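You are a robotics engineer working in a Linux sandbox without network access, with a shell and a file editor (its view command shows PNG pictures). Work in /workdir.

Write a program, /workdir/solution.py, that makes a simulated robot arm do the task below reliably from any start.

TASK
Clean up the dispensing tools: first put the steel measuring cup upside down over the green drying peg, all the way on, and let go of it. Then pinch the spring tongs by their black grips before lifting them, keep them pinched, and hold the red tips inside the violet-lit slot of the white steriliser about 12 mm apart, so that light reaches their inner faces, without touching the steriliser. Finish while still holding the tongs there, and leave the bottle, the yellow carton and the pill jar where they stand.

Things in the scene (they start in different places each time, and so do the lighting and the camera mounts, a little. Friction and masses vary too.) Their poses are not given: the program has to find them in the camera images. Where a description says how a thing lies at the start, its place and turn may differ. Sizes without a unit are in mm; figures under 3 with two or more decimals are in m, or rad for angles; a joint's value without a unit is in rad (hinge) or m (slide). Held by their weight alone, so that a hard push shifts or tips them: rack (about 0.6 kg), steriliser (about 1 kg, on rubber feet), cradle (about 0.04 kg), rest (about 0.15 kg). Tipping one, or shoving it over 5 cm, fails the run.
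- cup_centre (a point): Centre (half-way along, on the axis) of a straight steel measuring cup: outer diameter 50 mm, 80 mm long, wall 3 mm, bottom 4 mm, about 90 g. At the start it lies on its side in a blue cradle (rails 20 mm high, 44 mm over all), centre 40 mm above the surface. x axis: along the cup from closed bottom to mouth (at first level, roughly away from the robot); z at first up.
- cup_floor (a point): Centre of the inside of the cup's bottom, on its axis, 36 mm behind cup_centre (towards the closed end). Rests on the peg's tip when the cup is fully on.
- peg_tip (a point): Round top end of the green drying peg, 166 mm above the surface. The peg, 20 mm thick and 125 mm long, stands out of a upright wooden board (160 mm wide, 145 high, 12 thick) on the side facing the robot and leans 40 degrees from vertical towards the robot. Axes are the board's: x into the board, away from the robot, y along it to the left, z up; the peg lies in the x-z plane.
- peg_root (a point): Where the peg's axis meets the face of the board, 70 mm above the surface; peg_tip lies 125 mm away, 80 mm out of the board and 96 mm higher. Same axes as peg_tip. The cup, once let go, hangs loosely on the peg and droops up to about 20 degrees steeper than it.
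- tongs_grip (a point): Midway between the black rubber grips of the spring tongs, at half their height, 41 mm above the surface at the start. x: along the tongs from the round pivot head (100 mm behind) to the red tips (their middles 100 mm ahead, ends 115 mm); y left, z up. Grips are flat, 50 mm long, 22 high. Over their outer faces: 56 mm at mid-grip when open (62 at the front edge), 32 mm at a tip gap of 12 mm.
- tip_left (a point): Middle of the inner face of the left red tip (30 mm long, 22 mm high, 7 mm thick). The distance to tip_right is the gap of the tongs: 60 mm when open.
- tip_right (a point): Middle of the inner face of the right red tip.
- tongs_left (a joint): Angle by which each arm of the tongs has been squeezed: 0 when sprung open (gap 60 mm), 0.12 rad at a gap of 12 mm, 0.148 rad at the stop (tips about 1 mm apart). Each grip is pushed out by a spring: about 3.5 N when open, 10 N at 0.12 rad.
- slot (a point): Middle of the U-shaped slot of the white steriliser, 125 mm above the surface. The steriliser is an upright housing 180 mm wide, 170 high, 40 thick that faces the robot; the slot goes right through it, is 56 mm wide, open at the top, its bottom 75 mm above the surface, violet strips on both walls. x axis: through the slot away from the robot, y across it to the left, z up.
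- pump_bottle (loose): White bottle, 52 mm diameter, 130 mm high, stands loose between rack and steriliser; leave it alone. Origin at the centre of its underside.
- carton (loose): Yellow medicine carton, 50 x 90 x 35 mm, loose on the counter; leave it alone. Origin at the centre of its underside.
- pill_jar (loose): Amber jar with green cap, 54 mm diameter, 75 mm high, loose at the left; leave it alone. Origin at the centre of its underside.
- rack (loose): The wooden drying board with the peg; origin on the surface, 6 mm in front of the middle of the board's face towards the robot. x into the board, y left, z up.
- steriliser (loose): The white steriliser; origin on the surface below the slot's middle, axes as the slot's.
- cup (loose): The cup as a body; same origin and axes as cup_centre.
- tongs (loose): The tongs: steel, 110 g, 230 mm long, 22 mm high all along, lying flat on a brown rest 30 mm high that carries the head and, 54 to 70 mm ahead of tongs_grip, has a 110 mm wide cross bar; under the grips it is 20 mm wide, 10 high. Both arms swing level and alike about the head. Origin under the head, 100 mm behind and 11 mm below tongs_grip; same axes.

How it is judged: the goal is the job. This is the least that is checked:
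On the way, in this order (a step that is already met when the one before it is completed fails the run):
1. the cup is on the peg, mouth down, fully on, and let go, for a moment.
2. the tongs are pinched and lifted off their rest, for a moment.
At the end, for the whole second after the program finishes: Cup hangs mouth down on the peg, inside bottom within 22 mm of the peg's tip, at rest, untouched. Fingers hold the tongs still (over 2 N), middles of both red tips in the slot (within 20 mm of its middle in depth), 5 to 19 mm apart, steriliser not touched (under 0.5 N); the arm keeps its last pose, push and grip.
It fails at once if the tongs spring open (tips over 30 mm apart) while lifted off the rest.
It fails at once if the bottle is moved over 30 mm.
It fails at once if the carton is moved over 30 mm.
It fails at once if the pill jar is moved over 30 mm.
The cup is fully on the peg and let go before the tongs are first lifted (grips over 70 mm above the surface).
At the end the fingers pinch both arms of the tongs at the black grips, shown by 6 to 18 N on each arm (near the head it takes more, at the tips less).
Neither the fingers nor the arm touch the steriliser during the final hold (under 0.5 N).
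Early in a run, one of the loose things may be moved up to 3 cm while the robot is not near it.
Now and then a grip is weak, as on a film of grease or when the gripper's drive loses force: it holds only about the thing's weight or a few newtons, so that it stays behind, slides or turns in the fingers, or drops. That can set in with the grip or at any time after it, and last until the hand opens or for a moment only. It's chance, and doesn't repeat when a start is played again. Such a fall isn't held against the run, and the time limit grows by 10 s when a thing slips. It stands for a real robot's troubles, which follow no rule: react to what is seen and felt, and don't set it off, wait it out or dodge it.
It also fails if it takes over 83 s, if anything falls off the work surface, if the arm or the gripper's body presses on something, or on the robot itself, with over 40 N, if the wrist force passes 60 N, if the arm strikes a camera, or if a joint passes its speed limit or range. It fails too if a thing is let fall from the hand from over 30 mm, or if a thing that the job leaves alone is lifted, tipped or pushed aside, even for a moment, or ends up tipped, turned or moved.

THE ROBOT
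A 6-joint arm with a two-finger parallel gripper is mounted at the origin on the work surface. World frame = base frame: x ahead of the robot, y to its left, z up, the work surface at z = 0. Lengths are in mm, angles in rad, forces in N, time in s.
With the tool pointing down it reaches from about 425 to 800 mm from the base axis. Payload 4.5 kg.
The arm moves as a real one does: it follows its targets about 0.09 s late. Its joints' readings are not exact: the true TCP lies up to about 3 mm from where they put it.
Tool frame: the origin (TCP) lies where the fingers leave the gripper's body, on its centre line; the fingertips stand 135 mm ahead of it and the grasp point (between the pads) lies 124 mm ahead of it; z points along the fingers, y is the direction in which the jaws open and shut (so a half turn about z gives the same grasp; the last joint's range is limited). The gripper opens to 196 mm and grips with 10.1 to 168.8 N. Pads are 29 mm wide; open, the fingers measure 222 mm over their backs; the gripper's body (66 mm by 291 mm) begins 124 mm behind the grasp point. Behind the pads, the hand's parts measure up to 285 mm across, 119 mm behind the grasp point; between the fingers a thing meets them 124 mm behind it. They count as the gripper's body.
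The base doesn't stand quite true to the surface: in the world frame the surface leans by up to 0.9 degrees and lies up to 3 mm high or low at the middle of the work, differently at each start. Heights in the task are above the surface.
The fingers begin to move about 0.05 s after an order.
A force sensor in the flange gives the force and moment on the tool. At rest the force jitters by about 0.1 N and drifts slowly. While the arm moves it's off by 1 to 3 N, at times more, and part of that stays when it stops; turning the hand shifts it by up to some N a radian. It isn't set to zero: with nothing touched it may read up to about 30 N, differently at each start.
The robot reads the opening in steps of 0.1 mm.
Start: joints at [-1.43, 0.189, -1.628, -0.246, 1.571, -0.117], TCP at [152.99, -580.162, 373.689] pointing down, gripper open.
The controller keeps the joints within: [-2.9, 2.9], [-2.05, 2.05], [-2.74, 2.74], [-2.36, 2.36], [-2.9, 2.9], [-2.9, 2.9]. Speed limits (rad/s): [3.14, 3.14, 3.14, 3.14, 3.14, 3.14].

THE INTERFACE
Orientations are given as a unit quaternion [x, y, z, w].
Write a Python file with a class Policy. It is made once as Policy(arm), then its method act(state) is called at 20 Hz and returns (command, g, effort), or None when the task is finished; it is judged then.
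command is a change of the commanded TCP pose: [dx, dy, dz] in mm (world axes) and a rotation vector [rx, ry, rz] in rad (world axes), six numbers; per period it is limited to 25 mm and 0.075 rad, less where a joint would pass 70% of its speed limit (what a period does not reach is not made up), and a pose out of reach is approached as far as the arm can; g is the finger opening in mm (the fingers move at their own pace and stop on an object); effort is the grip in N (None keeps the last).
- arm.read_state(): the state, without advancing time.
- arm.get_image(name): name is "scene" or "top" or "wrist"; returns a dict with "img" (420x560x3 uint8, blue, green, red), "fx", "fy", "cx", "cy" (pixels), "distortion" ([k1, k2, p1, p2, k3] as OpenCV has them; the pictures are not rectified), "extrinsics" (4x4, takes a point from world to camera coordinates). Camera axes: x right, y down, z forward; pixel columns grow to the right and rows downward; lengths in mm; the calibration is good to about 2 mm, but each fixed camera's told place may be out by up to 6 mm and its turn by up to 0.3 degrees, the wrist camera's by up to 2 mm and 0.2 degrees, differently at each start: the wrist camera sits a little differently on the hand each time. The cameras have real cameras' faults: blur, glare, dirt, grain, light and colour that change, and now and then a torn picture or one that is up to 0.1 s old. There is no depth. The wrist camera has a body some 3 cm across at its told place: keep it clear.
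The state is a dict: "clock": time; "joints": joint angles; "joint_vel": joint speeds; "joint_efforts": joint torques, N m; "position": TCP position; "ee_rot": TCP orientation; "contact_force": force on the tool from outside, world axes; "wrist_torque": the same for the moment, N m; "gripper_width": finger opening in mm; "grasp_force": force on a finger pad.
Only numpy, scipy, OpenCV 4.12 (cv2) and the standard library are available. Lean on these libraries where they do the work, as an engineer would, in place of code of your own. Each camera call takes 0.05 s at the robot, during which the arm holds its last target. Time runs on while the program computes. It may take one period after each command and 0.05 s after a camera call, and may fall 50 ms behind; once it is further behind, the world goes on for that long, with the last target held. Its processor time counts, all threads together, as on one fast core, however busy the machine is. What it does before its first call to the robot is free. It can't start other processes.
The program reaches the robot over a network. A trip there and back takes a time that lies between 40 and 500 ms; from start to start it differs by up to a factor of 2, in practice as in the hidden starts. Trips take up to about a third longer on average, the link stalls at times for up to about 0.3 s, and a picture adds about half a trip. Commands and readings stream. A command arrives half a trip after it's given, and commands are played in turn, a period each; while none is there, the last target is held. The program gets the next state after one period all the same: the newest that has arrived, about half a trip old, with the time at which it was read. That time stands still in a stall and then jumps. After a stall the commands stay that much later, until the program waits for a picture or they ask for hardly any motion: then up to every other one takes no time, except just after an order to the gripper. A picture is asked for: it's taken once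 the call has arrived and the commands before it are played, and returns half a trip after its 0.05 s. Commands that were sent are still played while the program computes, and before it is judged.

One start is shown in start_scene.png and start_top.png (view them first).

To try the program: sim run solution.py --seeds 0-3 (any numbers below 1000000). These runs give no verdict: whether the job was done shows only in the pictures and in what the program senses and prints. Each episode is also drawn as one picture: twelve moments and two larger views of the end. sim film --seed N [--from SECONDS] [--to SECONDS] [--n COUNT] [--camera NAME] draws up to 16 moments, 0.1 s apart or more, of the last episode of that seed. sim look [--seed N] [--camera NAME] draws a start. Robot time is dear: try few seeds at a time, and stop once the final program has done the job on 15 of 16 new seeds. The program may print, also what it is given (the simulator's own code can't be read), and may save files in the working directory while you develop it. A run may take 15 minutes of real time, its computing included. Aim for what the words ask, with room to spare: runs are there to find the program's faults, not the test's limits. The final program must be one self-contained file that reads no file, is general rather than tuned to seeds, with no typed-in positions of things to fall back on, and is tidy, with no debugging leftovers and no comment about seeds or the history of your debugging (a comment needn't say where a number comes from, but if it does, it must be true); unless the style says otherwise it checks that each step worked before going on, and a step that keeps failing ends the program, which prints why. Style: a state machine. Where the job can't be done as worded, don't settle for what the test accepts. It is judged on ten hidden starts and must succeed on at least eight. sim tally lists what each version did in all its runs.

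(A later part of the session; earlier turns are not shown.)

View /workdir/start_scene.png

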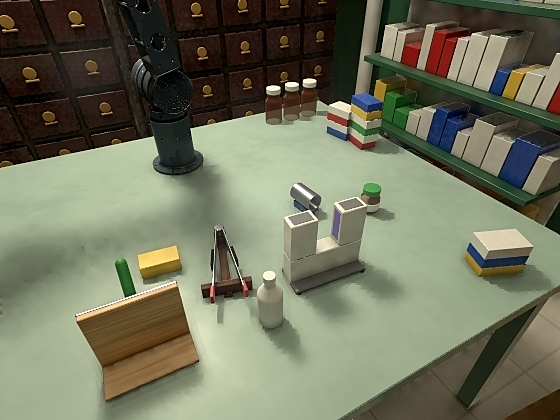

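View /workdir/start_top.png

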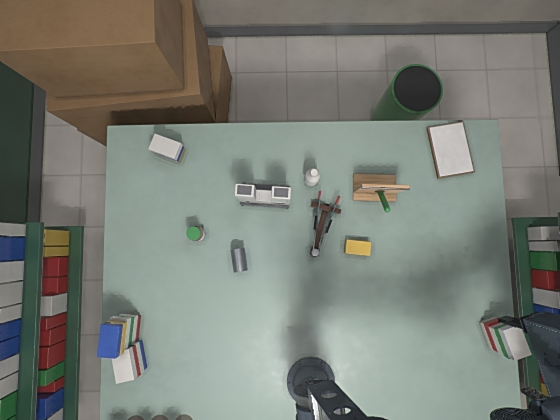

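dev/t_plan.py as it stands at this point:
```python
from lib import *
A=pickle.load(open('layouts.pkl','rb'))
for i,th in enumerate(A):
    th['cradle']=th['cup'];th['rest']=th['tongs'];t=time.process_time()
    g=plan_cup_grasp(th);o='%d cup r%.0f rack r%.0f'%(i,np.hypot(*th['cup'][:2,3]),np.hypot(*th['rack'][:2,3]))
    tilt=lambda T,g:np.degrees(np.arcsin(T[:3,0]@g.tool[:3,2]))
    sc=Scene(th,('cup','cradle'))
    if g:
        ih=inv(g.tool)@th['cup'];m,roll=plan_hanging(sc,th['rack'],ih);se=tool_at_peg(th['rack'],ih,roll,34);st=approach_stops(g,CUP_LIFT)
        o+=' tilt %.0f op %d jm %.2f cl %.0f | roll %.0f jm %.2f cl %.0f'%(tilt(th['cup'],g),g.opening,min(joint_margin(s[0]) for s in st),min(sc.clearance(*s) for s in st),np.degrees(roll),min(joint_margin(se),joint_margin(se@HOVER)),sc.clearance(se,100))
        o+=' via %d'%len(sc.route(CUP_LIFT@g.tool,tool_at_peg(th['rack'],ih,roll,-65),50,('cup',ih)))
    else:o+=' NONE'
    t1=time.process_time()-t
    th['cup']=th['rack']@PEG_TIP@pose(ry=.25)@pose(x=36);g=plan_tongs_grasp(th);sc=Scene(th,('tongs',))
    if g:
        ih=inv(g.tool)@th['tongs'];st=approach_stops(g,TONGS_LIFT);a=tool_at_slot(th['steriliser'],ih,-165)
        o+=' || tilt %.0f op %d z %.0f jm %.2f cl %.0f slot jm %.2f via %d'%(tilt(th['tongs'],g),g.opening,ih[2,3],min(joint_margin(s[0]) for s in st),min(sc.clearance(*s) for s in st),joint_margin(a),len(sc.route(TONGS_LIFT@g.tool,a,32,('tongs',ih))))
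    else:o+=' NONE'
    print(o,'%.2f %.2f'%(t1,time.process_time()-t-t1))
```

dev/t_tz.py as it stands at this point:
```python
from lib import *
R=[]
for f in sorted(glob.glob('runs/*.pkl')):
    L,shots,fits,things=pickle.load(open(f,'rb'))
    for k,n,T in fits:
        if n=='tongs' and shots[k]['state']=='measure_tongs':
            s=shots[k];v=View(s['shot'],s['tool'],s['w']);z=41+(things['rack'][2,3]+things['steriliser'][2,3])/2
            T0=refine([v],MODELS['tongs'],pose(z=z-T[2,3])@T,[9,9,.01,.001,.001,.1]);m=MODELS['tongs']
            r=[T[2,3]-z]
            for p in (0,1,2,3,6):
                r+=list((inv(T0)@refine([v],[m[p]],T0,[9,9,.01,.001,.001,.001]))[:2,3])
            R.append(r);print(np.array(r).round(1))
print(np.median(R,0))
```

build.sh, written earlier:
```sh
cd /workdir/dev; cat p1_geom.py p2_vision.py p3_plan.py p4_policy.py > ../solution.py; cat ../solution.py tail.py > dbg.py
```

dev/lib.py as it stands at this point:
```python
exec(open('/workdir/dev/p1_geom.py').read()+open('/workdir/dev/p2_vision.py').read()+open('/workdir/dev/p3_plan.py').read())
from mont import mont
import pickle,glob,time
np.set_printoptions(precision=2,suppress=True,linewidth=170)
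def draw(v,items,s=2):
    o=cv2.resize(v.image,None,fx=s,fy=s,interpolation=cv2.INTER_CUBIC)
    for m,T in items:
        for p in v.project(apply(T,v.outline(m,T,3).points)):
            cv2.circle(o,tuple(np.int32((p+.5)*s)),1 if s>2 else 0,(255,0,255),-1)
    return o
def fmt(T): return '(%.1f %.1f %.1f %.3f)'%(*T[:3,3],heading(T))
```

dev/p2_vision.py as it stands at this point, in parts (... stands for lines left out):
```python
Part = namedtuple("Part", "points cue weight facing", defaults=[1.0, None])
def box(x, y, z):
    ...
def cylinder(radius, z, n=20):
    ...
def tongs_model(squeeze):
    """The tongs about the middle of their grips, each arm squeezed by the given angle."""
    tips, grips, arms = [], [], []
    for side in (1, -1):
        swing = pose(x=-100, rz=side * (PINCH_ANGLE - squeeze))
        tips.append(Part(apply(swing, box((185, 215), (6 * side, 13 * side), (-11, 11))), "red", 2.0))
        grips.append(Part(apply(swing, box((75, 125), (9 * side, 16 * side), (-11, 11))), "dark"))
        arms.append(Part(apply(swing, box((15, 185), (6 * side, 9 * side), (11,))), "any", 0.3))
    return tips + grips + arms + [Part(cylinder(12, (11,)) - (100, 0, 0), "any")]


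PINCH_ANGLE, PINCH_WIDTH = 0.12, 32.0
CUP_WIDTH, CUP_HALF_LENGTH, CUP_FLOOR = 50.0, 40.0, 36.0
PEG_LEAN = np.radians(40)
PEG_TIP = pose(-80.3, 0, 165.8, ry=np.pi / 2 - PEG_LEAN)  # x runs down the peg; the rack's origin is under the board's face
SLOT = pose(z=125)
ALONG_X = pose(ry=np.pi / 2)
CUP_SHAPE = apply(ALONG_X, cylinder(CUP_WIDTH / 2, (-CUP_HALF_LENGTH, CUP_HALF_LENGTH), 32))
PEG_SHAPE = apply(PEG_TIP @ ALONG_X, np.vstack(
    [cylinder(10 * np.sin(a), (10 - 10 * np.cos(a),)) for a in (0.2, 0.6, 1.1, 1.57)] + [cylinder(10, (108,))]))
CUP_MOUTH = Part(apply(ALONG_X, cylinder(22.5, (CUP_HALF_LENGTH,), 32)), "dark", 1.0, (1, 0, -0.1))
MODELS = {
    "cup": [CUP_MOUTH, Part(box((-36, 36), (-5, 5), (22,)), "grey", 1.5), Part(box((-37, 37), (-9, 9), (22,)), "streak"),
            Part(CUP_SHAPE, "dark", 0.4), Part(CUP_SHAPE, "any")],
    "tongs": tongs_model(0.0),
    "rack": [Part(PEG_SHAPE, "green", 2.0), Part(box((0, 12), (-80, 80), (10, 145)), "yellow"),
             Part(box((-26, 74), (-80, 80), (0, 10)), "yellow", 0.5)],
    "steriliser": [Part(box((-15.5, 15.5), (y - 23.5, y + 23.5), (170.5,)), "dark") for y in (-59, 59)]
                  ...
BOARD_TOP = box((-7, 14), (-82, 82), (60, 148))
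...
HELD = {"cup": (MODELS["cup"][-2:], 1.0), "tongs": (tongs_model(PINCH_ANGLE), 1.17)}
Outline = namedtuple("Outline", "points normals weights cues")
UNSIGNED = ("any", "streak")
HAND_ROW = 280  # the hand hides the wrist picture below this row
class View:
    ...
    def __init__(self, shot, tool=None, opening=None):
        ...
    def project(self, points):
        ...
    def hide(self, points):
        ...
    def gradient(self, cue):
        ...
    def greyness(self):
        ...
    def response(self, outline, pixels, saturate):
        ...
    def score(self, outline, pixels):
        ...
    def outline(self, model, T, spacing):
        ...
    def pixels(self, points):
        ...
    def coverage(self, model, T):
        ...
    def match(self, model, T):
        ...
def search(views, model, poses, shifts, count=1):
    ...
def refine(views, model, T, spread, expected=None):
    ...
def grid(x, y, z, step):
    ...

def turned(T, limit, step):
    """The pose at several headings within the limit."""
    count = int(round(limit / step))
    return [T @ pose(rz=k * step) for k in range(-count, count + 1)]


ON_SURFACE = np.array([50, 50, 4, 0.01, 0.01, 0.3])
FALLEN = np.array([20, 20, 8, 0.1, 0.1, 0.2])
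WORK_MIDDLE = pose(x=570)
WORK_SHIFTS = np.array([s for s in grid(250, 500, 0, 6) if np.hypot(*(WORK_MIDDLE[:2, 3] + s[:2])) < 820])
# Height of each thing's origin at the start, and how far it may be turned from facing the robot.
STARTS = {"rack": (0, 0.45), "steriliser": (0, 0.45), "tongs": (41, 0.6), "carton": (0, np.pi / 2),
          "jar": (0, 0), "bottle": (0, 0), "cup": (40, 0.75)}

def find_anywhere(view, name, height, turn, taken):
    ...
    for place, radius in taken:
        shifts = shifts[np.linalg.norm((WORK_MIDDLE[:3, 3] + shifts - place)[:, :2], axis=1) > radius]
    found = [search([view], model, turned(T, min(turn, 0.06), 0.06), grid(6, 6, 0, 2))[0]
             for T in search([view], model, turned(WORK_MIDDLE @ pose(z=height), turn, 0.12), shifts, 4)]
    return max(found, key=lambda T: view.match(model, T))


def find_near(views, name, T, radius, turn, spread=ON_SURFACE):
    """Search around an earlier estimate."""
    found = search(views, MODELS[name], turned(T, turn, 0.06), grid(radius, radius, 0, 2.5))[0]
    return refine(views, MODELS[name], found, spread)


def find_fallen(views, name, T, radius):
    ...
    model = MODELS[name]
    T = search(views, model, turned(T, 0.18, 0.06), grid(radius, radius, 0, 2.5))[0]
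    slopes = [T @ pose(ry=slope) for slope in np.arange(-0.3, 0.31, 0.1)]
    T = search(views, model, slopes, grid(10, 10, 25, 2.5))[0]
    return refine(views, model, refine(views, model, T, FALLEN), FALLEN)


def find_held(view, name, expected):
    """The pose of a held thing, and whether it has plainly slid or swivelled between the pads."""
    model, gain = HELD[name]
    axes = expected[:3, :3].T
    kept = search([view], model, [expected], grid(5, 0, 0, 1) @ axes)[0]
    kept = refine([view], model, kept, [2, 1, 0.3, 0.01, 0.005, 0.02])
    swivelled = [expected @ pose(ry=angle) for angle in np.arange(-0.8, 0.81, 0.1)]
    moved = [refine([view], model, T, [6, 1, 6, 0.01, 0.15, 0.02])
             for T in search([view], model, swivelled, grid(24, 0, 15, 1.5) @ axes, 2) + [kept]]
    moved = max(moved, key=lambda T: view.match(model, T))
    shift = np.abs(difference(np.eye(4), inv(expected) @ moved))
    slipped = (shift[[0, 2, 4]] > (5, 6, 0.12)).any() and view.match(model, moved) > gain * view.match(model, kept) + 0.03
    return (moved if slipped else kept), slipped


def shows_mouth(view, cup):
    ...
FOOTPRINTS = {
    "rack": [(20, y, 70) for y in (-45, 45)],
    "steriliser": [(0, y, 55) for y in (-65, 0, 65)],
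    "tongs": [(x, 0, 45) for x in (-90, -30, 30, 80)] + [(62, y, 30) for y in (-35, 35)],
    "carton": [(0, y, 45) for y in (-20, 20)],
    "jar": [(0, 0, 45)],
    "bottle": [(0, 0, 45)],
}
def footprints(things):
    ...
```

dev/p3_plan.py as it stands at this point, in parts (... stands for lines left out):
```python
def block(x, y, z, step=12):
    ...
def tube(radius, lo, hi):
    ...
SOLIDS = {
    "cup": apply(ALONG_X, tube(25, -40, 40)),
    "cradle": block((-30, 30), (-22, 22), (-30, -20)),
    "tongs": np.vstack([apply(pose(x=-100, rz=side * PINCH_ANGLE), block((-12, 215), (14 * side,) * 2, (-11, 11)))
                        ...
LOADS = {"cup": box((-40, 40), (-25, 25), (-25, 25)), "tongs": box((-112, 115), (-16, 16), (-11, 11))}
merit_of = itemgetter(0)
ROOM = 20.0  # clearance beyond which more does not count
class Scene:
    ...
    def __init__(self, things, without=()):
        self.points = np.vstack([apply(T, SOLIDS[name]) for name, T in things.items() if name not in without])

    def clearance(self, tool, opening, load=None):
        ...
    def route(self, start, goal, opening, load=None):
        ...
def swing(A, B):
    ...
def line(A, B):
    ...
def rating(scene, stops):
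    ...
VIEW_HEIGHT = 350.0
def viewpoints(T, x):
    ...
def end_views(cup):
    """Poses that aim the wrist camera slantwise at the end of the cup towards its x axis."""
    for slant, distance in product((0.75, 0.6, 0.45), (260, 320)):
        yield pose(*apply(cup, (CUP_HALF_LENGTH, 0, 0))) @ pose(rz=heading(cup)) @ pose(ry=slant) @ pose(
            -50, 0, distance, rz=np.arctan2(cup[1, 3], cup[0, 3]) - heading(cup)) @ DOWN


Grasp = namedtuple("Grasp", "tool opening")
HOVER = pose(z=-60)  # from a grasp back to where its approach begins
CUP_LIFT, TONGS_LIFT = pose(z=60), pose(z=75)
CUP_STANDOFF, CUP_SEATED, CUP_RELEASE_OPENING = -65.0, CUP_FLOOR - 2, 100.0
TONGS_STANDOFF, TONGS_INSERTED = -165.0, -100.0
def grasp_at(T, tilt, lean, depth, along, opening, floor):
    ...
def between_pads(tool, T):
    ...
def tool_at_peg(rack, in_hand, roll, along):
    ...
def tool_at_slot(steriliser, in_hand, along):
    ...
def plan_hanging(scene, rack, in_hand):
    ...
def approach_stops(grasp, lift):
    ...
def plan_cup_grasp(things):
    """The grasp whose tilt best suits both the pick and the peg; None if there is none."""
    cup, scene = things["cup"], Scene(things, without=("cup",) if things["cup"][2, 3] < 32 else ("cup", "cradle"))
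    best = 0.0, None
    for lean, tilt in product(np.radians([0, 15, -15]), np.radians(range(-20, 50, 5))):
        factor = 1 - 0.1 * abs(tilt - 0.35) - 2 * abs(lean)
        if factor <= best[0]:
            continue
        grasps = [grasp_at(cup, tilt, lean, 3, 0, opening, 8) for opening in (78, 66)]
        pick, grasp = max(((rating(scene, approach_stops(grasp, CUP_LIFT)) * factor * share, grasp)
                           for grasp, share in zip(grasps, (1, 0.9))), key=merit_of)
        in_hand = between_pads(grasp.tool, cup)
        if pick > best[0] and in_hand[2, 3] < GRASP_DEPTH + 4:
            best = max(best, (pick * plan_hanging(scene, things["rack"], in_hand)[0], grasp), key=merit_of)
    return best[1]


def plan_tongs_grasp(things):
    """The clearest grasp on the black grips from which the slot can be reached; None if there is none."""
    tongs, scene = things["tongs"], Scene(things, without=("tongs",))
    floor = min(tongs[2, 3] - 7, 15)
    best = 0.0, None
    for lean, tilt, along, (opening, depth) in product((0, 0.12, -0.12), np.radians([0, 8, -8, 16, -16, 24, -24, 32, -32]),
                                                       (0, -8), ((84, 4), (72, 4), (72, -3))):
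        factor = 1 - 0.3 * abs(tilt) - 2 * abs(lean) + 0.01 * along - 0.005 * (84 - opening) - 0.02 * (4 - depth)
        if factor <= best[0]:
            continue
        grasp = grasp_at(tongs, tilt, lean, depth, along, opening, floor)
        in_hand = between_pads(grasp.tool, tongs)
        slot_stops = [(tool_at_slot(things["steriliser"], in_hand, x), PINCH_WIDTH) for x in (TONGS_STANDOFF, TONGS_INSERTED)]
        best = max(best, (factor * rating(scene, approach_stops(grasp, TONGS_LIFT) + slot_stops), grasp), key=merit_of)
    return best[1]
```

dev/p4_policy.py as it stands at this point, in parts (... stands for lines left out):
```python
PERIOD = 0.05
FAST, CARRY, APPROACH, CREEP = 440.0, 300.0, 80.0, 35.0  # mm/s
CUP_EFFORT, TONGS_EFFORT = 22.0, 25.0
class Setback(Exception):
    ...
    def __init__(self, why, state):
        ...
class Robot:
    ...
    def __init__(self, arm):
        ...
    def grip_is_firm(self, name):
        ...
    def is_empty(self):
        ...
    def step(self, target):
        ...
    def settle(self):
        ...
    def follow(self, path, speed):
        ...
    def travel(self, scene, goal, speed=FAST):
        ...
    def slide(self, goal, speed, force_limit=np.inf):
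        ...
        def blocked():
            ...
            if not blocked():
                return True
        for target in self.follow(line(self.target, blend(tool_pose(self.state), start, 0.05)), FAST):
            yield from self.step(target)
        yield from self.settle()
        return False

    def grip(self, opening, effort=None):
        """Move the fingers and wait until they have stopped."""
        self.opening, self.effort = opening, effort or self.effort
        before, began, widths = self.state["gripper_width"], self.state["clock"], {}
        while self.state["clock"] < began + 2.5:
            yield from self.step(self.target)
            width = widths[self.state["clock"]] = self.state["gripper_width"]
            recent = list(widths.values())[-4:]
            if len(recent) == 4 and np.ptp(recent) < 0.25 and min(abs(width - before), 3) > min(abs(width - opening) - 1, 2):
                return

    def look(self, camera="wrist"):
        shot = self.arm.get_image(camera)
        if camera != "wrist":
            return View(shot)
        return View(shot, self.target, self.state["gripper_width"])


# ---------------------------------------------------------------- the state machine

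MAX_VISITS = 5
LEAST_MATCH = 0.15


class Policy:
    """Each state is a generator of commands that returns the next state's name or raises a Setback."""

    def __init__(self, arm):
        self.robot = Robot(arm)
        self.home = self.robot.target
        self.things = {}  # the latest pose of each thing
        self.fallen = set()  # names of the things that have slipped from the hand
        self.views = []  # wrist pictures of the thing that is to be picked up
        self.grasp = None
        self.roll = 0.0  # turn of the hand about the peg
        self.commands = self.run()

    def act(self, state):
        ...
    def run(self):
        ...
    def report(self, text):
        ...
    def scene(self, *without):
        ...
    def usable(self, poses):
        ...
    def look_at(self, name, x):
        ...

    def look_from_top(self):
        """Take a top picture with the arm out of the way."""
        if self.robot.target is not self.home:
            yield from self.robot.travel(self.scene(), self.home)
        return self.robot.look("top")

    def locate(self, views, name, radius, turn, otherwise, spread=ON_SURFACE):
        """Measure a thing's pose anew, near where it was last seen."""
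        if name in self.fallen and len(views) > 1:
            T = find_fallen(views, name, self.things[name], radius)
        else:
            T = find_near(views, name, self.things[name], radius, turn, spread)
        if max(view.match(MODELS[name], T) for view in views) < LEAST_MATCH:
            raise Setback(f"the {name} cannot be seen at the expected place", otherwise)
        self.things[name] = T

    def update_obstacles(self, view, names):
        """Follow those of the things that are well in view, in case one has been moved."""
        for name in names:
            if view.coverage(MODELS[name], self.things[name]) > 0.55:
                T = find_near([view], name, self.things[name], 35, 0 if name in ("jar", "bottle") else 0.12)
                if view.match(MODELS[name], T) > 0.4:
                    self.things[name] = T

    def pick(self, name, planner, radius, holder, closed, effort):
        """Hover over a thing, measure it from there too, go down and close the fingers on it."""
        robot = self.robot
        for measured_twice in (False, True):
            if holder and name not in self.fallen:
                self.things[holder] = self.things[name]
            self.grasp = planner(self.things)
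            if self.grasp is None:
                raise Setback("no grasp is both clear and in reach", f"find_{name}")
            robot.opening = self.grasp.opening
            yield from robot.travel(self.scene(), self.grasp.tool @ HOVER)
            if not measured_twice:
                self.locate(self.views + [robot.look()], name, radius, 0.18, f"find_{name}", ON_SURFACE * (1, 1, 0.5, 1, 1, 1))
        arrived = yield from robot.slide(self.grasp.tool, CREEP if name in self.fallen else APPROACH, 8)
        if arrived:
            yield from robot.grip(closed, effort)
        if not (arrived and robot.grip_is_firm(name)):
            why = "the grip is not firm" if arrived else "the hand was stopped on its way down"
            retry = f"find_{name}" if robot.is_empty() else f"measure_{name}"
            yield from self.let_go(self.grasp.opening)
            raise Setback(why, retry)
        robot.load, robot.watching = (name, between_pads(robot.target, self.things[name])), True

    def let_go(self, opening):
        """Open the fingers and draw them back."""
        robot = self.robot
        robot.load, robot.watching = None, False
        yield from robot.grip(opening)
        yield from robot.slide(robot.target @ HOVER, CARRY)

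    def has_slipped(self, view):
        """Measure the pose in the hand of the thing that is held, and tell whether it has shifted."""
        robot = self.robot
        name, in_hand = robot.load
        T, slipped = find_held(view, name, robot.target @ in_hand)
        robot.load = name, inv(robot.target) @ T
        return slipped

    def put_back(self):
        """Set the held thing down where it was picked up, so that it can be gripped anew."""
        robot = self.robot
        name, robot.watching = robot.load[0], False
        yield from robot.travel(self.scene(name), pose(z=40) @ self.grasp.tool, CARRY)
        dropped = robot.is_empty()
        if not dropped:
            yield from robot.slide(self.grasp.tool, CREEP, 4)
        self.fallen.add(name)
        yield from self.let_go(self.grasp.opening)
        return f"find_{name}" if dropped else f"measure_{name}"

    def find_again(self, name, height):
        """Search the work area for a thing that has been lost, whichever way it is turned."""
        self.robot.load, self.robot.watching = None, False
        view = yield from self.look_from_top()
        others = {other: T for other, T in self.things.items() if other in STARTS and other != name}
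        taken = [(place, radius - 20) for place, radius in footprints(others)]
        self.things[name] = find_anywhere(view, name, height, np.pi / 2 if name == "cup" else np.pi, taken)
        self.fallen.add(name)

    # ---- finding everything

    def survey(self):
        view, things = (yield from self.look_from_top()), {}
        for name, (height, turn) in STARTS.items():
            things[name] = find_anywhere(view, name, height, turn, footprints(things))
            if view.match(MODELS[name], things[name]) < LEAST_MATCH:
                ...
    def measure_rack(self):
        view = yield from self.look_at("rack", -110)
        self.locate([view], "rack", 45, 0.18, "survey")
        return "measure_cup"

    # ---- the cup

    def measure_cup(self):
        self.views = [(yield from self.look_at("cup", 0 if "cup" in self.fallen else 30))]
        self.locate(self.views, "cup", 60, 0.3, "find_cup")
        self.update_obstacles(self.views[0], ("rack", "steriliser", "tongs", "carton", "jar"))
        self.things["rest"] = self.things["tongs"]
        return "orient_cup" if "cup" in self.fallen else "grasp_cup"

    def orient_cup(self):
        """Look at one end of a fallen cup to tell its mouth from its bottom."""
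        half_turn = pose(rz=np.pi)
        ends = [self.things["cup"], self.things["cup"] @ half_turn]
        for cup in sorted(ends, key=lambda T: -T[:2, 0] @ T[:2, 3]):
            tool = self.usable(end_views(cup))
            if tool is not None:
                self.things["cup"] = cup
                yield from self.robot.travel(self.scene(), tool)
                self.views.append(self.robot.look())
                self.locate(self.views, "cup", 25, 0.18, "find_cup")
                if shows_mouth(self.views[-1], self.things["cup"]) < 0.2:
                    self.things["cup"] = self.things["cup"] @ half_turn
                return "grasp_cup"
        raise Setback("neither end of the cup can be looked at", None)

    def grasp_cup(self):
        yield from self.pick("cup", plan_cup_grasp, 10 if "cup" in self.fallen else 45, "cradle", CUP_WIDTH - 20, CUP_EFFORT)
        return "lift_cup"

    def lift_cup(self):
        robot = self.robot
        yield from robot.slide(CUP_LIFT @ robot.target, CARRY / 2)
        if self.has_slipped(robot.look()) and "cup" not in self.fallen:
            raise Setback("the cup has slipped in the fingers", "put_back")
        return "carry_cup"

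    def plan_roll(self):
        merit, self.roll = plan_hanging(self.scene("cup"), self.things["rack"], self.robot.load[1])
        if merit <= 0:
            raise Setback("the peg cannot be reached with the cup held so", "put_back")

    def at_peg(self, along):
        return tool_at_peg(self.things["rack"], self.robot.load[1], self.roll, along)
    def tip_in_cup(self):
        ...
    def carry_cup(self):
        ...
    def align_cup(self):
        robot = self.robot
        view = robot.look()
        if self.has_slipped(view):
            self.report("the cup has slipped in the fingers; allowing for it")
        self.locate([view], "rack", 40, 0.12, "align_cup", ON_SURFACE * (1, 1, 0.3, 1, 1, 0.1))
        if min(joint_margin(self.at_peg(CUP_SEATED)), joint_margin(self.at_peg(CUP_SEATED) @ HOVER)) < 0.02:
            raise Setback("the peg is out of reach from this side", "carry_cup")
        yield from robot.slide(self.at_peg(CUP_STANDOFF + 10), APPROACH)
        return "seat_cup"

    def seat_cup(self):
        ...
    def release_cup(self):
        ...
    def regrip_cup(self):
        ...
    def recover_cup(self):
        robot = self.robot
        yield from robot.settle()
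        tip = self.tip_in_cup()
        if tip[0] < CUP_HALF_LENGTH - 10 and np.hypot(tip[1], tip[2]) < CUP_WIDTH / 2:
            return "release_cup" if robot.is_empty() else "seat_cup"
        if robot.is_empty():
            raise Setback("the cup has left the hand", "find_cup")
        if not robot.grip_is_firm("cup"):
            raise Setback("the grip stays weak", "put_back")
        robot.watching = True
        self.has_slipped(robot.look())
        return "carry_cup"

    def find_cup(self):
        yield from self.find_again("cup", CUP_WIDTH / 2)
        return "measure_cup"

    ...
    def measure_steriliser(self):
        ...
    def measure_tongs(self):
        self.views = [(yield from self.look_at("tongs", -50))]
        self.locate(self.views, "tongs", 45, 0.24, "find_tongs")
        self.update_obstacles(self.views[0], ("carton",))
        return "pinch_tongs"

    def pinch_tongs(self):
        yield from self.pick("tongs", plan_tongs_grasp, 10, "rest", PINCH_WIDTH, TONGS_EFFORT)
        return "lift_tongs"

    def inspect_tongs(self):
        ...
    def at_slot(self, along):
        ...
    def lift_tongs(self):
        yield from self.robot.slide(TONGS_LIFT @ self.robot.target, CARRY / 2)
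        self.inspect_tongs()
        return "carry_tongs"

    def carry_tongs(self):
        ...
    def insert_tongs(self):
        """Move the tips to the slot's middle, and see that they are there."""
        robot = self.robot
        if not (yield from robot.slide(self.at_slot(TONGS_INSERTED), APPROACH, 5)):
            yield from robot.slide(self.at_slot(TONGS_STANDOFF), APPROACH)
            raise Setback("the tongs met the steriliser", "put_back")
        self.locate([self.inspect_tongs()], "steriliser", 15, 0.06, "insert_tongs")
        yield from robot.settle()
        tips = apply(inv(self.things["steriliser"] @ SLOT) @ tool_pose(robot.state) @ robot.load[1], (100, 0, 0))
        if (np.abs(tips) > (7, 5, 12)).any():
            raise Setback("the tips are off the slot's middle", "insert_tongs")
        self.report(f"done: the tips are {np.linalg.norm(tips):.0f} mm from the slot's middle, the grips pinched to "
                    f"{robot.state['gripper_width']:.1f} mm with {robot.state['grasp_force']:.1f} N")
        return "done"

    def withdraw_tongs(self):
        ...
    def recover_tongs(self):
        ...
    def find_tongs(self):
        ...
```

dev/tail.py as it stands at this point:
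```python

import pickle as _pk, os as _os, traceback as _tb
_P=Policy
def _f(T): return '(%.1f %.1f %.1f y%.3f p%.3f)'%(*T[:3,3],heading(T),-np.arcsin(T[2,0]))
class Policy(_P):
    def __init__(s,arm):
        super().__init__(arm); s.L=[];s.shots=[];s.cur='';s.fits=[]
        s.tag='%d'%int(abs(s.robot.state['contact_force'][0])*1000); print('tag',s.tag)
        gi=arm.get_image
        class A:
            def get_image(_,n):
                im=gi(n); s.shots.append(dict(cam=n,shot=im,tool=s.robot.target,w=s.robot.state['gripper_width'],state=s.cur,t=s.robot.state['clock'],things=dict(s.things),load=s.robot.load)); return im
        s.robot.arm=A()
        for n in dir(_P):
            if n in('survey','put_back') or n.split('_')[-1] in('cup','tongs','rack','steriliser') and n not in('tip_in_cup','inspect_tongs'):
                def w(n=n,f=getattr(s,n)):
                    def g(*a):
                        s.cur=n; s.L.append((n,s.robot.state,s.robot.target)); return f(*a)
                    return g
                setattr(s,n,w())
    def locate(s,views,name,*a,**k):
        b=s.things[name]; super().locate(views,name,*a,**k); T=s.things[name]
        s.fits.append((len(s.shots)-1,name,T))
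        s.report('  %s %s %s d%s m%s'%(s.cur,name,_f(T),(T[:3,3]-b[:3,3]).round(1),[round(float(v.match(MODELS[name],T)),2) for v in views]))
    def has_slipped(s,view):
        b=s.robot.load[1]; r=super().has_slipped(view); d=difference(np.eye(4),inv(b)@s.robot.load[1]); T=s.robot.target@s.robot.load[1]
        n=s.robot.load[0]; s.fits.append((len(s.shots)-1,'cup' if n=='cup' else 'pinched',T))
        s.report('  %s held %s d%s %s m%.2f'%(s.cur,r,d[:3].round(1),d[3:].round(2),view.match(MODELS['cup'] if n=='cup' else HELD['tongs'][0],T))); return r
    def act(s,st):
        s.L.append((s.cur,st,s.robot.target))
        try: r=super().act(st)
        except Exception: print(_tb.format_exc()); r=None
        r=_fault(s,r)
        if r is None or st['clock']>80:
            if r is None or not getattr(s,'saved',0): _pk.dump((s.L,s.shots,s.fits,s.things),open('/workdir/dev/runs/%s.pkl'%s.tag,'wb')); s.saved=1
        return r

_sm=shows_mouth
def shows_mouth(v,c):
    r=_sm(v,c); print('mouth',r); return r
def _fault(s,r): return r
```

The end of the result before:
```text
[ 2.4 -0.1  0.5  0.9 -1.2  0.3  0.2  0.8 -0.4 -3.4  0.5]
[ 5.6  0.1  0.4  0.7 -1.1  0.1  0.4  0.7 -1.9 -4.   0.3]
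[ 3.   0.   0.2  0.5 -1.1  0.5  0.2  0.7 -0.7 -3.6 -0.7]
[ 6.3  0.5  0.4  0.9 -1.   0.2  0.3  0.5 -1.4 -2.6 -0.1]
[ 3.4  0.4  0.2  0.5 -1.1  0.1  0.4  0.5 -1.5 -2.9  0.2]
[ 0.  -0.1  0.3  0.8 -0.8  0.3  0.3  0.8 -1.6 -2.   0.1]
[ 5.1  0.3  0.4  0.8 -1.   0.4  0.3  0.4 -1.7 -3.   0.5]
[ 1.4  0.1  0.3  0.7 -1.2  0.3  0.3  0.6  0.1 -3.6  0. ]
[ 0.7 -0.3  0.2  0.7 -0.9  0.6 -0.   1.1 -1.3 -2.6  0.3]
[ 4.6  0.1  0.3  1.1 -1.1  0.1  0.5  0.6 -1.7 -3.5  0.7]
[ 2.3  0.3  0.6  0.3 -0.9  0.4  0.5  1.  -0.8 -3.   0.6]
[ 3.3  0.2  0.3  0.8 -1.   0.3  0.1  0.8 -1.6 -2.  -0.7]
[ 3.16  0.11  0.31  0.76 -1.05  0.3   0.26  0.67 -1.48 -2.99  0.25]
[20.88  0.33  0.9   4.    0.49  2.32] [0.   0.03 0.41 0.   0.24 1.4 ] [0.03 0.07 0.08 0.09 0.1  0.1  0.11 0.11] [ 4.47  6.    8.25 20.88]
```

```bash
cd /workdir/dev; python3 - <<'E'
def sub(s,a,b):
    assert a in s,a
    return s.replace(a,b)
s=open('p2_vision.py').read()
s=sub(s,"(6 * side, 13 * side)","(6.3 * side, 13.5 * side)");s=sub(s,"- (100, 0, 0), ","- (102.5, 0, 0), ")
a=s.index("def find_near");b=s.index("def find_held")
s=s[:a]+'''def find_near(views, name, T, radius, turn, spread):
    """Search around an earlier estimate; several views also give the height and, within the spread, the slope."""
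    model = MODELS[name]
    T = search(views, model, turned(T, turn, 0.06), grid(radius, radius, 0, 2.5))[0]
    if len(views) > 1:
        steps = int(3 * spread[4] / 0.1)
        slopes = [T @ pose(ry=0.1 * k) for k in range(-steps, steps + 1)]
        T = search(views, model, slopes, grid(8, 8, 3 * spread[2], 2))[0]
    return refine(views, model, T, spread)


'''+s[b:]
s=sub(s,"ON_SURFACE = np.array(","# How far a thing's pose may differ from the expected one, along and about its axes.\nON_SURFACE = np.array(")
s=sub(s,"FALLEN = np.array([20, 20, 8, 0.1, 0.1, 0.2])","FALLEN = np.array([50, 50, 8, 0.1, 0.11, 0.3])")
open('p2_vision.py','w').write(s)

s=open('p3_plan.py').read()
s=sub(s,"grasp_at(cup, tilt, lean, 3, 0, opening, 8)","grasp_at(cup, tilt, lean, 8, 0, opening, min(cup[2, 3] - 21, 12))")
s=sub(s,"in_hand[2, 3] < GRASP_DEPTH + 4","in_hand[2, 3] < GRASP_DEPTH + 2")
s=sub(s,"((84, 4), (72, 4), (72, -3))","((84, 7), (72, 7), (72, 0))");s=sub(s,"0.02 * (4 - depth)","0.02 * (7 - depth)")
s=sub(s,"floor = min(tongs[2, 3] - 7, 15)","floor = min(tongs[2, 3] - 6, 16)")
s=sub(s,"(0.75, 0.6, 0.45), (260, 320)","(0.7, 0.55, 0.4), (270, 330)")
open('p3_plan.py','w').write(s)

s=open('p4_policy.py').read()
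a=s.index("    def grip(self");b=s.index("    def look(self")
s=s[:a]+'''    def grip(self, opening, effort=None):
        """Move the fingers and wait until they have stopped."""
        self.opening, self.effort = opening, effort or self.effort
        before, deadline = self.state["gripper_width"], self.state["clock"] + 2
        while abs(self.state["gripper_width"] - before) < min(3, abs(opening - before) - 1) and self.state["clock"] < deadline:
            yield from self.step(self.target)
        yield from self.fingers_still()

    def fingers_still(self):
        widths = {}
        while len(widths) < 40:
            yield from self.step(self.target)
            widths[self.state["clock"]] = self.state["gripper_width"]
            if len(widths) >= 4 and np.ptp(list(widths.values())[-4:]) < 0.25:
                return

'''+s[b:]
s=sub(s,'''        self.fallen = set()  # names of the things that have slipped from the hand
''','''        self.fallen = set()  # names of the things that have slipped, and so may lie aslant
        self.usual_match = {}  # how well a thing matched before it slipped, while it should still be near
''')
a=s.index("    def locate(self");b=s.index("    def update_obstacles")
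s=s[:a]+'''    def locate(self, views, name, radius, turn, otherwise, spread=None):
        """Measure a thing's pose anew, near where it was last seen, and tell how well it matches."""
        if spread is None:
            spread = FALLEN if name in self.fallen and len(views) > 1 else ON_SURFACE
        T = find_near(views, name, self.things[name], radius, turn, spread)
        match = max(view.match(MODELS[name], T) for view in views)
        if match < LEAST_MATCH:
            raise Setback(f"the {name} cannot be seen at the expected place", otherwise)
        self.things[name] = T
        return match

    def measure(self, name, x):
        """Find the thing that is to be picked up from above."""
        self.views = [(yield from self.look_at(name, x))]
        match = self.locate(self.views, name, 60, 0.6 if name in self.fallen else 0.3, f"find_{name}")
        if match < 0.75 * self.usual_match.setdefault(name, match):
            raise Setback(f"the {name} did not stay at this place", f"find_{name}")

'''+s[b:]
s=sub(s,'else 0.12)\n','else 0.12, ON_SURFACE)\n')
s=sub(s,"def pick(self, name, planner, radius, holder, closed, effort)","def pick(self, name, planner, radius, holder, closed, effort)")
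s=sub(s,'f"find_{name}", ON_SURFACE * (1, 1, 0.5, 1, 1, 1))','f"find_{name}")')
s=sub(s,"if holder and name not in","if name not in")
s=sub(s,'''            retry = f"find_{name}" if robot.is_empty() else f"measure_{name}"
''','''            retry = f"find_{name}" if robot.is_empty() else f"measure_{name}"
            self.fallen.add(name)
''')
s=sub(s,'''        yield from robot.grip(opening)
        yield from robot.slide(robot.target @ HOVER, CARRY)''','''        yield from robot.grip(opening)
        yield from robot.slide(robot.target @ HOVER, CARRY)''')
a=s.index("    def put_back");b=s.index("    def find_again")
s=s[:a]+'''    def above_grasp(self):
        """Whether the hand has done no more than lift since it gripped."""
        return np.linalg.norm((self.robot.target - self.grasp.tool)[:2, 3]) < 5

    def put_back(self):
        """Set the held thing down where it was picked up, so that it can be gripped anew."""
        robot = self.robot
        name, robot.watching = robot.load[0], False
        above = pose(z=30) @ self.grasp.tool
        if not self.above_grasp() or robot.target[2, 3] > above[2, 3]:
            yield from robot.travel(self.scene(name), above, CARRY)
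        if not robot.is_empty():
            yield from robot.slide(self.grasp.tool, CREEP, 4)
        self.fallen.add(name)
        yield from self.let_go(self.grasp.opening)
        return f"measure_{name}"

    def lost(self, name):
        """The setback for a thing that has left the hand."""
        self.robot.load = None
        self.fallen.add(name)
        return Setback(f"the hand has lost the {name}", f"measure_{name}" if self.above_grasp() else f"find_{name}")

'''+s[b:]
a=s.index("        self.robot.load, self.robot.watching = None, False\n        view = yield from self.look_from_top()");b=s.index("    # ---- finding everything")
s=s[:a]+'''        view = yield from self.look_from_top()
        taken = footprints({other: T for other, T in self.things.items() if other != name})
        self.things[name] = find_anywhere(view, name, height, np.pi / 2 if name == "cup" else np.pi, taken)
        self.fallen.add(name)
        self.usual_match[name] = 0.0

'''+s[b:]
a=s.index("    def measure_cup");b=s.index("    def plan_roll")
s=s[:a]+'''    def measure_cup(self):
        yield from self.measure("cup", 15)
        self.update_obstacles(self.views[0], ("rack", "steriliser", "tongs", "carton", "jar"))
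        self.things["rest"] = self.things["tongs"]
        return "sight_cup"

    def sight_cup(self):
        """Look slantwise at the cup's far end, for its height and, after a fall, to tell mouth from bottom."""
        ends = [self.things["cup"]] if self.mouth_known else [self.things["cup"] @ turn for turn in (pose(), HALF_TURN)]
        for cup in sorted(ends, key=lambda T: -T[:2, 0] @ T[:2, 3]):
            tool = self.usable(end_views(cup))
            if tool is not None:
                self.things["cup"] = cup
                yield from self.robot.travel(self.scene(), tool)
                self.views.append(self.robot.look())
                self.locate(self.views, "cup", 45, 0.18, "find_cup")
                if not self.mouth_known and shows_mouth(self.views[-1], self.things["cup"]) < 0.15:
                    self.things["cup"] = self.things["cup"] @ HALF_TURN
                self.mouth_known = True
                break
        if not self.mouth_known:
            raise Setback("neither end of the cup can be looked at", None)
        return "grasp_cup"

    def grasp_cup(self):
        yield from self.pick("cup", plan_cup_grasp, 10 if len(self.views) > 1 else 45, "cradle", CUP_WIDTH - 20, CUP_EFFORT)
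        return "lift_cup"

    def lift_cup(self):
        robot = self.robot
        yield from robot.slide(CUP_LIFT @ self.grasp.tool, CARRY / 2)
        if self.has_slipped(robot.look()) and "cup" not in self.fallen:
            raise Setback("the cup has slipped in the fingers", "put_back")
        return "carry_cup"

'''+s[b:]
s=sub(s,"        self.grasp = None\n","        self.mouth_known = True  # whether the cup's x axis is known to point to its mouth\n        self.grasp = None\n")
s=sub(s,'''        view = robot.look()
        if self.has_slipped(view):
            self.report("the cup''','''        view, robot.watching = robot.look(), True
        if self.has_slipped(view):
            self.report("the cup''')
s=sub(s,'''        yield from robot.settle()
        tip = self.tip_in_cup()''','''        yield from robot.fingers_still()
        yield from robot.settle()
        tip = self.tip_in_cup()''')
s=sub(s,'raise Setback("the cup has left the hand", "find_cup")','raise self.lost("cup")')
s=sub(s,'''        self.has_slipped(robot.look())
        return "carry_cup"''','''        if self.above_grasp():
            return "lift_cup"
        self.has_slipped(robot.look())
        return "carry_cup"''')
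s=sub(s,'''CUP_WIDTH / 2)
        return "measure_cup"''','''CUP_WIDTH / 2)
        self.mouth_known = False
        return "measure_cup"''')
s=sub(s,'''        self.views = [(yield from self.look_at("tongs", -50))]
        self.locate(self.views, "tongs", 45, 0.24, "find_tongs")
''','''        yield from self.measure("tongs", -50)
''')
s=sub(s,'''TONGS_EFFORT)
        return "lift_tongs"''','''TONGS_EFFORT)
        self.robot.load = "tongs", self.robot.load[1] @ PINCH_SHIFT
        return "lift_tongs"''')
s=sub(s,"TONGS_LIFT @ self.robot.target","TONGS_LIFT @ self.grasp.tool")
s=sub(s,'''        yield from robot.settle()
        if robot.is_empty():
            raise Setback("the tongs have left the hand", "find_tongs")
        return "withdraw_tongs"''','''        yield from robot.fingers_still()
        yield from robot.settle()
        if robot.is_empty():
            raise self.lost("tongs")
        if not robot.grip_is_firm("tongs"):
            raise Setback("the grip stays weak", "withdraw_tongs")
        robot.watching = True
        return "lift_tongs" if self.above_grasp() else "carry_tongs"''')
s=sub(s,"LEAST_MATCH = 0.15","LEAST_MATCH = 0.15\nHALF_TURN = pose(rz=np.pi)\nPINCH_SHIFT = pose(x=-3)  # the head draws back as the arms swing shut between the pads")
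open('p4_policy.py','w').write(s)
s=open('tail.py').read()
s=sub(s,"b=s.things[name]; super().locate(views,name,*a,**k);","b=s.things[name]; r=super().locate(views,name,*a,**k);")
s=sub(s,"2) for v in views]))\n","2) for v in views])); return r\n")
open('tail.py','w').write(s)
E
cat >> t_plan.py <<'E'
    th['cup']=th['cradle'];sc=Scene(th);print('END',[k for k,T in enumerate(end_views(th['cup'])) if joint_margin(T)>.1 and sc.clearance(T,110)>15][:1])
E
export OMP_NUM_THREADS=1; python3 t_plan.py > o.txt; grep -c NONE o.txt; grep END o.txt | sort | uniq -c; grep -E "cl [0-9] |cl 1[01] |jm 0.0" o.txt; python3 t_tz.py | tail -1; sh build.sh; cd ..; sim run dev/dbg.py --seeds 16-21 | grep -v "drawn\|printed"
```

```text
0
     20 END [0]
     34 END [2]
      1 END [3]
      7 END [4]
      1 END [5]
23 cup r449 rack r665 tilt 10 op 66 jm 0.08 cl 16 | roll 30 jm 0.14 cl 16 via 2 || tilt 8 op 84 z 118 jm 0.24 cl 16 slot jm 0.38 via 1 0.22 0.19
38 cup r516 rack r663 tilt 15 op 78 jm 0.21 cl 20 | roll 30 jm 0.28 cl 18 via 3 || tilt 16 op 84 z 120 jm 0.19 cl 10 slot jm 0.35 via 2 0.13 0.35
60 cup r553 rack r643 tilt 20 op 78 jm 0.23 cl 20 | roll 0 jm 0.44 cl 20 via 3 || tilt 8 op 84 z 118 jm 0.26 cl 11 slot jm 0.56 via 1 0.18 0.27
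[ 3.16  0.07  0.06  0.58 -0.49  0.06  0.25  0.55 -1.51 -0.84  0.02]
seed 16: ran (38.79 s, 2.85 s of it while the program computed)
  peaks (forces smoothed over 0.04 s; joint_speed as a share of its limit): {'wrist_N': 4.76, 'joint_speed': 0.57}
    tag 6910
      3.2 s    measure_rack rack (656.3 -250.3 3.4 y-0.043 p-0.000) d[0.3 7.7 3.4] m[0.93]
      5.1 s    measure_cup cup (492.3 173.8 39.8 y-0.277 p0.000) d[ 2.3  7.8 -0.2] m[0.57]
      6.9 s    sight_cup cup (491.9 172.8 37.6 y-0.275 p-0.000) d[-0.4 -1.  -2.1] m[0.58, 0.62]
     10.2 s    grasp_cup cup (491.4 173.1 37.2 y-0.277 p-0.002) d[-0.5  0.3 -0.4] m[0.58, 0.61, 0.54]
     14.1 s    lift_cup held False d[-0.3 -0.3  0. ] [-0. -0. -0.] m0.52
     17.3 s    align_cup held False d[-0.6 -0.   0. ] [-0.  0. -0.] m0.31
     17.3 s    align_cup rack (658.6 -220.6 4.1 y-0.033 p-0.007) d[ 2.2 29.7  0.6] m[0.93]
     23.7 s  the cup hangs with its floor 7 mm from the peg's tip
     25.4 s    measure_steriliser steriliser (623.3 173.9 2.8 y0.113 p0.001) d[-0.3 -1.1 -0.4] m[0.75]
     27.0 s    measure_tongs tongs (497.2 -56.4 45.5 y0.116 p-0.001) d[-1.6 -1.2  2.2] m[0.75]
     28.6 s    pinch_tongs tongs (496.5 -56.4 45.8 y0.116 p0.002) d[-0.7  0.   0.2] m[0.75, 0.81]
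     32.8 s    lift_tongs held False d[-1.  -0.4 -0. ] [ 0.   -0.    0.01] m0.74
     35.0 s    carry_tongs held False d[ 0.7  0.4 -0. ] [-0.    0.   -0.01] m0.83
     36.8 s    insert_tongs held False d[-0.1 -0.8 -0. ] [0.   0.   0.01] m0.70
     36.8 s    insert_tongs steriliser (622.5 173.7 2.9 y0.113 p-0.002) d[-0.8 -0.1  0.1] m[0.72]
     37.4 s  done: the tips are 1 mm from the slot's middle, the grips pinched to 32.2 mm with 9.4 N
seed 17: ran (41.14 s, 2.67 s of it while the program computed)
  peaks (forces smoothed over 0.04 s; joint_speed as a share of its limit): {'wrist_N': 5.41, 'joint_speed': 0.56}
    tag 15768
      4.2 s    measure_rack rack (664.6 203.4 2.8 y-0.019 p-0.005) d[ 6.6 -4.6  2.8] m[0.95]
      5.4 s    measure_cup cup (422.3 172.8 39.8 y-0.198 p-0.000) d[ 6.3 -5.2 -0.2] m[0.71]
      7.4 s    sight_cup cup (422.0 173.0 37.7 y-0.179 p-0.001) d[-0.3  0.2 -2.2] m[0.7, 0.64]
      9.6 s    grasp_cup cup (421.1 172.3 36.4 y-0.196 p-0.002) d[-1.  -0.7 -1.3] m[0.67, 0.62, 0.64]
     14.1 s    lift_cup held False d[-0.9 -0.1 -0. ] [-0.    0.    0.01] m0.62
     17.3 s    align_cup held False d[-0.3 -0.   0. ] [ 0.  0. -0.] m0.48
     17.3 s    align_cup rack (667.0 202.4 2.9 y-0.014 p-0.008) d[ 2.4 -1.   0.1] m[0.97]
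     23.9 s  the cup hangs with its floor 17 mm from the peg's tip
     26.4 s    measure_steriliser steriliser (616.2 -232.2 -1.4 y0.037 p-0.007) d[24.2  9.8 -1.4] m[0.82]
     28.1 s    measure_tongs tongs (528.0 -36.4 43.4 y-0.138 p-0.001) d[-0.8 -2.3 -0.7] m[0.77]
     29.6 s    pinch_tongs tongs (527.7 -36.4 43.2 y-0.138 p0.003) d[-0.3  0.  -0.1] m[0.77, 0.75]
     33.9 s    lift_tongs held False d[-1.1  0.3 -0. ] [-0.  0.  0.] m0.70
     37.2 s    carry_tongs held False d[ 1.   0.1 -0. ] [-0. -0. -0.] m0.84
     39.1 s    insert_tongs held False d[-0.3  0.1 -0. ] [-0.  0. -0.] m0.81
     39.1 s    insert_tongs steriliser (615.3 -231.0 -1.0 y0.037 p-0.007) d[-0.9  1.2  0.4] m[0.77]
     39.7 s  done: the tips are 1 mm from the slot's middle, the grips pinched to 32.2 mm with 9.6 N
seed 18: ran (37.64 s, 2.77 s of it while the program computed)
  peaks (forces smoothed over 0.04 s; joint_speed as a share of its limit): {'wrist_N': 8.82, 'joint_speed': 0.57}
    tag 6713
      3.8 s    measure_rack rack (687.6 -177.1 3.5 y-0.033 p-0.012) d[-2.4 -1.1  3.5] m[0.92]
      4.9 s    measure_cup cup (472.2 -120.4 39.6 y0.321 p-0.000) d[-3.8 -8.4 -0.4] m[0.67]
      6.7 s    sight_cup cup (471.3 -119.2 36.7 y0.329 p-0.002) d[-0.9  1.2 -2.9] m[0.66, 0.65]
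      9.3 s    grasp_cup cup (470.9 -119.9 36.3 y0.329 p-0.003) d[-0.4 -0.8 -0.4] m[0.67, 0.6, 0.4]
     13.5 s    lift_cup held False d[-0.4 -0.5 -0. ] [-0.  0. -0.] m0.51
     16.3 s    align_cup held False d[-1.  -0.3  0. ] [-0. -0. -0.] m0.49
     16.3 s    align_cup rack (688.2 -176.8 1.9 y-0.030 p-0.010) d[-0.7  1.1  0.5] m[0.95]
     22.5 s  the cup hangs with its floor 8 mm from the peg's tip
     24.6 s    measure_steriliser steriliser (642.6 185.9 3.5 y0.028 p-0.012) d[16.6 -2.1  3.5] m[0.8]
     26.2 s    measure_tongs tongs (509.0 -0.0 44.3 y-0.196 p0.001) d[0.3 2.3 1. ] m[0.79]
     27.6 s    pinch_tongs tongs (508.5 -0.2 45.7 y-0.196 p0.003) d[-0.4 -0.2  1.4] m[0.8, 0.79]
     31.6 s    lift_tongs held False d[-1.  -0.4 -0. ] [-0.  0.  0.] m0.75
     33.8 s    carry_tongs held False d[ 0.5 -0.2 -0. ] [-0. -0. -0.] m0.73
     35.7 s    insert_tongs held False d[-0.1 -0.1 -0. ] [-0.  0.  0.] m0.72
     35.7 s    insert_tongs steriliser (642.0 185.7 4.4 y0.028 p-0.013) d[-0.6 -0.1  0.9] m[0.76]
     36.2 s  done: the tips are 1 mm from the slot's middle, the grips pinched to 32.2 mm with 9.6 N
seed 19: ran (38.86 s, 2.49 s of it while the program computed)
  peaks (forces smoothed over 0.04 s; joint_speed as a share of its limit): {'wrist_N': 8.92, 'joint_speed': 0.57}
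    tag 5108
      3.4 s    measure_rack rack (613.4 -161.3 0.1 y-0.165 p-0.006) d[-4.6 -5.3  0.1] m[0.92]
      4.2 s    measure_cup cup (467.2 -151.4 39.3 y-0.041 p0.000) d[ -4.8 -31.4  -0.7] m[0.69]
      6.1 s    sight_cup cup (466.3 -151.7 34.1 y-0.043 p-0.000) d[-0.9 -0.4 -5.2] m[0.68, 0.06]
      9.2 s    grasp_cup cup (464.7 -151.9 31.7 y-0.039 p-0.001) d[-1.6 -0.2 -2.3] m[0.66, 0.06, 0.57]
     13.5 s    lift_cup held False d[-1.2  0.4 -0. ] [0.   0.   0.01] m0.58
     16.8 s    align_cup held False d[-0.5 -0.1 -0. ] [-0.   -0.    0.01] m0.41
     16.8 s    align_cup rack (614.1 -159.2 -1.5 y-0.170 p-0.007) d[ 0.2  1.7 -0.5] m[0.97]
     22.9 s  the cup hangs with its floor 11 mm from the peg's tip
     25.2 s    measure_steriliser steriliser (578.0 232.0 0.4 y0.015 p-0.008) d[-32.   -0.    0.4] m[0.81]
     26.7 s    measure_tongs tongs (497.7 -28.8 40.4 y-0.442 p0.002) d[ 1.2  1.5 -0.2] m[0.77]
     28.0 s    pinch_tongs tongs (496.9 -28.9 40.1 y-0.443 p0.006) d[-0.8 -0.1 -0.3] m[0.77, 0.85]
     31.9 s    lift_tongs held False d[-1.   0.9 -0. ] [-0. -0.  0.] m0.83
     35.2 s    carry_tongs held False d[ 0.8  0.1 -0. ] [-0.  0.  0.] m0.83
     37.0 s    insert_tongs held False d[-0.6  0.  -0. ] [-0.  0.  0.] m0.86
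     37.0 s    insert_tongs steriliser (577.1 232.3 1.5 y0.016 p-0.009) d[-0.8  0.3  1.2] m[0.78]
     37.4 s  done: the tips are 1 mm from the slot's middle, the grips pinched to 32.2 mm with 9.7 N
seed 20: ran (35.75 s, 1.19 s of it while the program computed)
  peaks (forces smoothed over 0.04 s; joint_speed as a share of its limit): {'wrist_N': 7.0, 'joint_speed': 0.57}
    tag 13411
      2.4 s    measure_rack rack (642.6 -232.6 3.8 y-0.049 p-0.009) d[-1.4  7.4  3.8] m[0.94]
      4.2 s    measure_cup cup (416.3 178.6 39.4 y-0.064 p0.000) d[ 2.3  8.6 -0.6] m[0.71]
      6.0 s    sight_cup cup (415.2 177.9 34.1 y-0.056 p-0.000) d[-1.1 -0.7 -5.3] m[0.71, 0.7]
      8.4 s    grasp_cup cup (415.4 177.8 34.9 y-0.065 p-0.001) d[ 0.2 -0.1  0.9] m[0.71, 0.71, 0.71]
     12.5 s    lift_cup held False d[-1.  -0.4  0. ] [-0. -0. -0.] m0.74
     14.9 s    align_cup held False d[-0.5 -0.1 -0. ] [-0. -0. -0.] m0.44
     14.9 s    align_cup rack (624.3 -240.5 3.9 y-0.062 p-0.005) d[-18.4  -7.9   0.2] m[0.91]
     20.9 s  the cup hangs with its floor 11 mm from the peg's tip
     22.6 s    measure_steriliser steriliser (602.7 180.5 0.5 y0.150 p-0.007) d[-0.1 -1.7  2. ] m[0.85]
     24.1 s    measure_tongs tongs (499.7 -56.5 44.4 y0.014 p0.002) d[-1.7 -1.6  1.8] m[0.8]
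     25.6 s    pinch_tongs tongs (499.3 -56.6 44.2 y0.013 p0.006) d[-0.5 -0.1 -0.2] m[0.8, 0.8]
     29.8 s    lift_tongs held False d[-0.6  0.1 -0. ] [-0.  0. -0.] m0.73
     32.1 s    carry_tongs held False d[ 0.2  0.1 -0. ] [-0.  0. -0.] m0.79
     33.8 s    insert_tongs held False d[ 0.1  0.1 -0. ] [-0.  0.  0.] m0.76
     33.8 s    insert_tongs steriliser (601.6 179.9 1.1 y0.156 p-0.005) d[-1.1 -0.6  0.5] m[0.7]
     34.1 s  done: the tips are 1 mm from the slot's middle, the grips pinched to 32.2 mm with 10.0 N
seed 21: ran (37.3 s, 1.77 s of it while the program computed)
  peaks (forces smoothed over 0.04 s; joint_speed as a share of its limit): {'wrist_N': 4.68, 'joint_speed': 0.57}
    tag 7759
      3.9 s    measure_rack rack (692.0 193.5 -1.0 y-0.066 p0.007) d[-6.  -4.5 -1. ] m[0.88]
      5.1 s    measure_cup cup (528.0 180.4 39.7 y0.335 p-0.000) d[-4.  -5.6 -0.3] m[0.8]
      6.8 s    sight_cup cup (527.6 180.1 37.6 y0.337 p-0.001) d[-0.4 -0.3 -2.1] m[0.8, 0.59]
     10.2 s    grasp_cup cup (526.9 179.9 37.0 y0.336 p-0.001) d[-0.7 -0.2 -0.6] m[0.8, 0.59, 0.74]
     14.0 s    lift_cup held False d[-1.  -0.5  0. ] [ 0.    0.   -0.01] m0.68
     17.3 s    align_cup held False d[-0.2  0.   0. ] [-0.  0. -0.] m0.56
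     17.3 s    align_cup rack (692.3 194.3 -2.4 y-0.076 p0.007) d[-0.1  1.   0.5] m[0.86]
     23.2 s  the cup hangs with its floor 9 mm from the peg's tip
     25.5 s    measure_steriliser steriliser (634.6 -249.2 3.6 y-0.109 p0.007) d[16.6 -5.2  3.6] m[0.78]
     26.9 s    measure_tongs tongs (501.1 -26.7 44.0 y-0.124 p0.001) d[-2.9 -4.7  3. ] m[0.77]
     28.2 s    pinch_tongs tongs (500.6 -26.6 45.7 y-0.125 p0.003) d[-0.5  0.1  1.8] m[0.76, 0.85]
     32.3 s    lift_tongs held False d[-1.1 -0.2 -0. ] [0. 0. 0.] m0.75
     33.9 s    carry_tongs held False d[1.1 0.  0. ] [-0. -0. -0.] m0.78
     35.5 s    insert_tongs held False d[-0.6 -0.1 -0. ] [-0.  0.  0.] m0.76
     35.5 s    insert_tongs steriliser (633.5 -249.4 4.2 y-0.109 p0.007) d[-1.1 -0.2  0.5] m[0.8]
     35.9 s  done: the tips are 1 mm from the slot's middle, the grips pinched to 32.2 mm with 9.4 N
6 run
```

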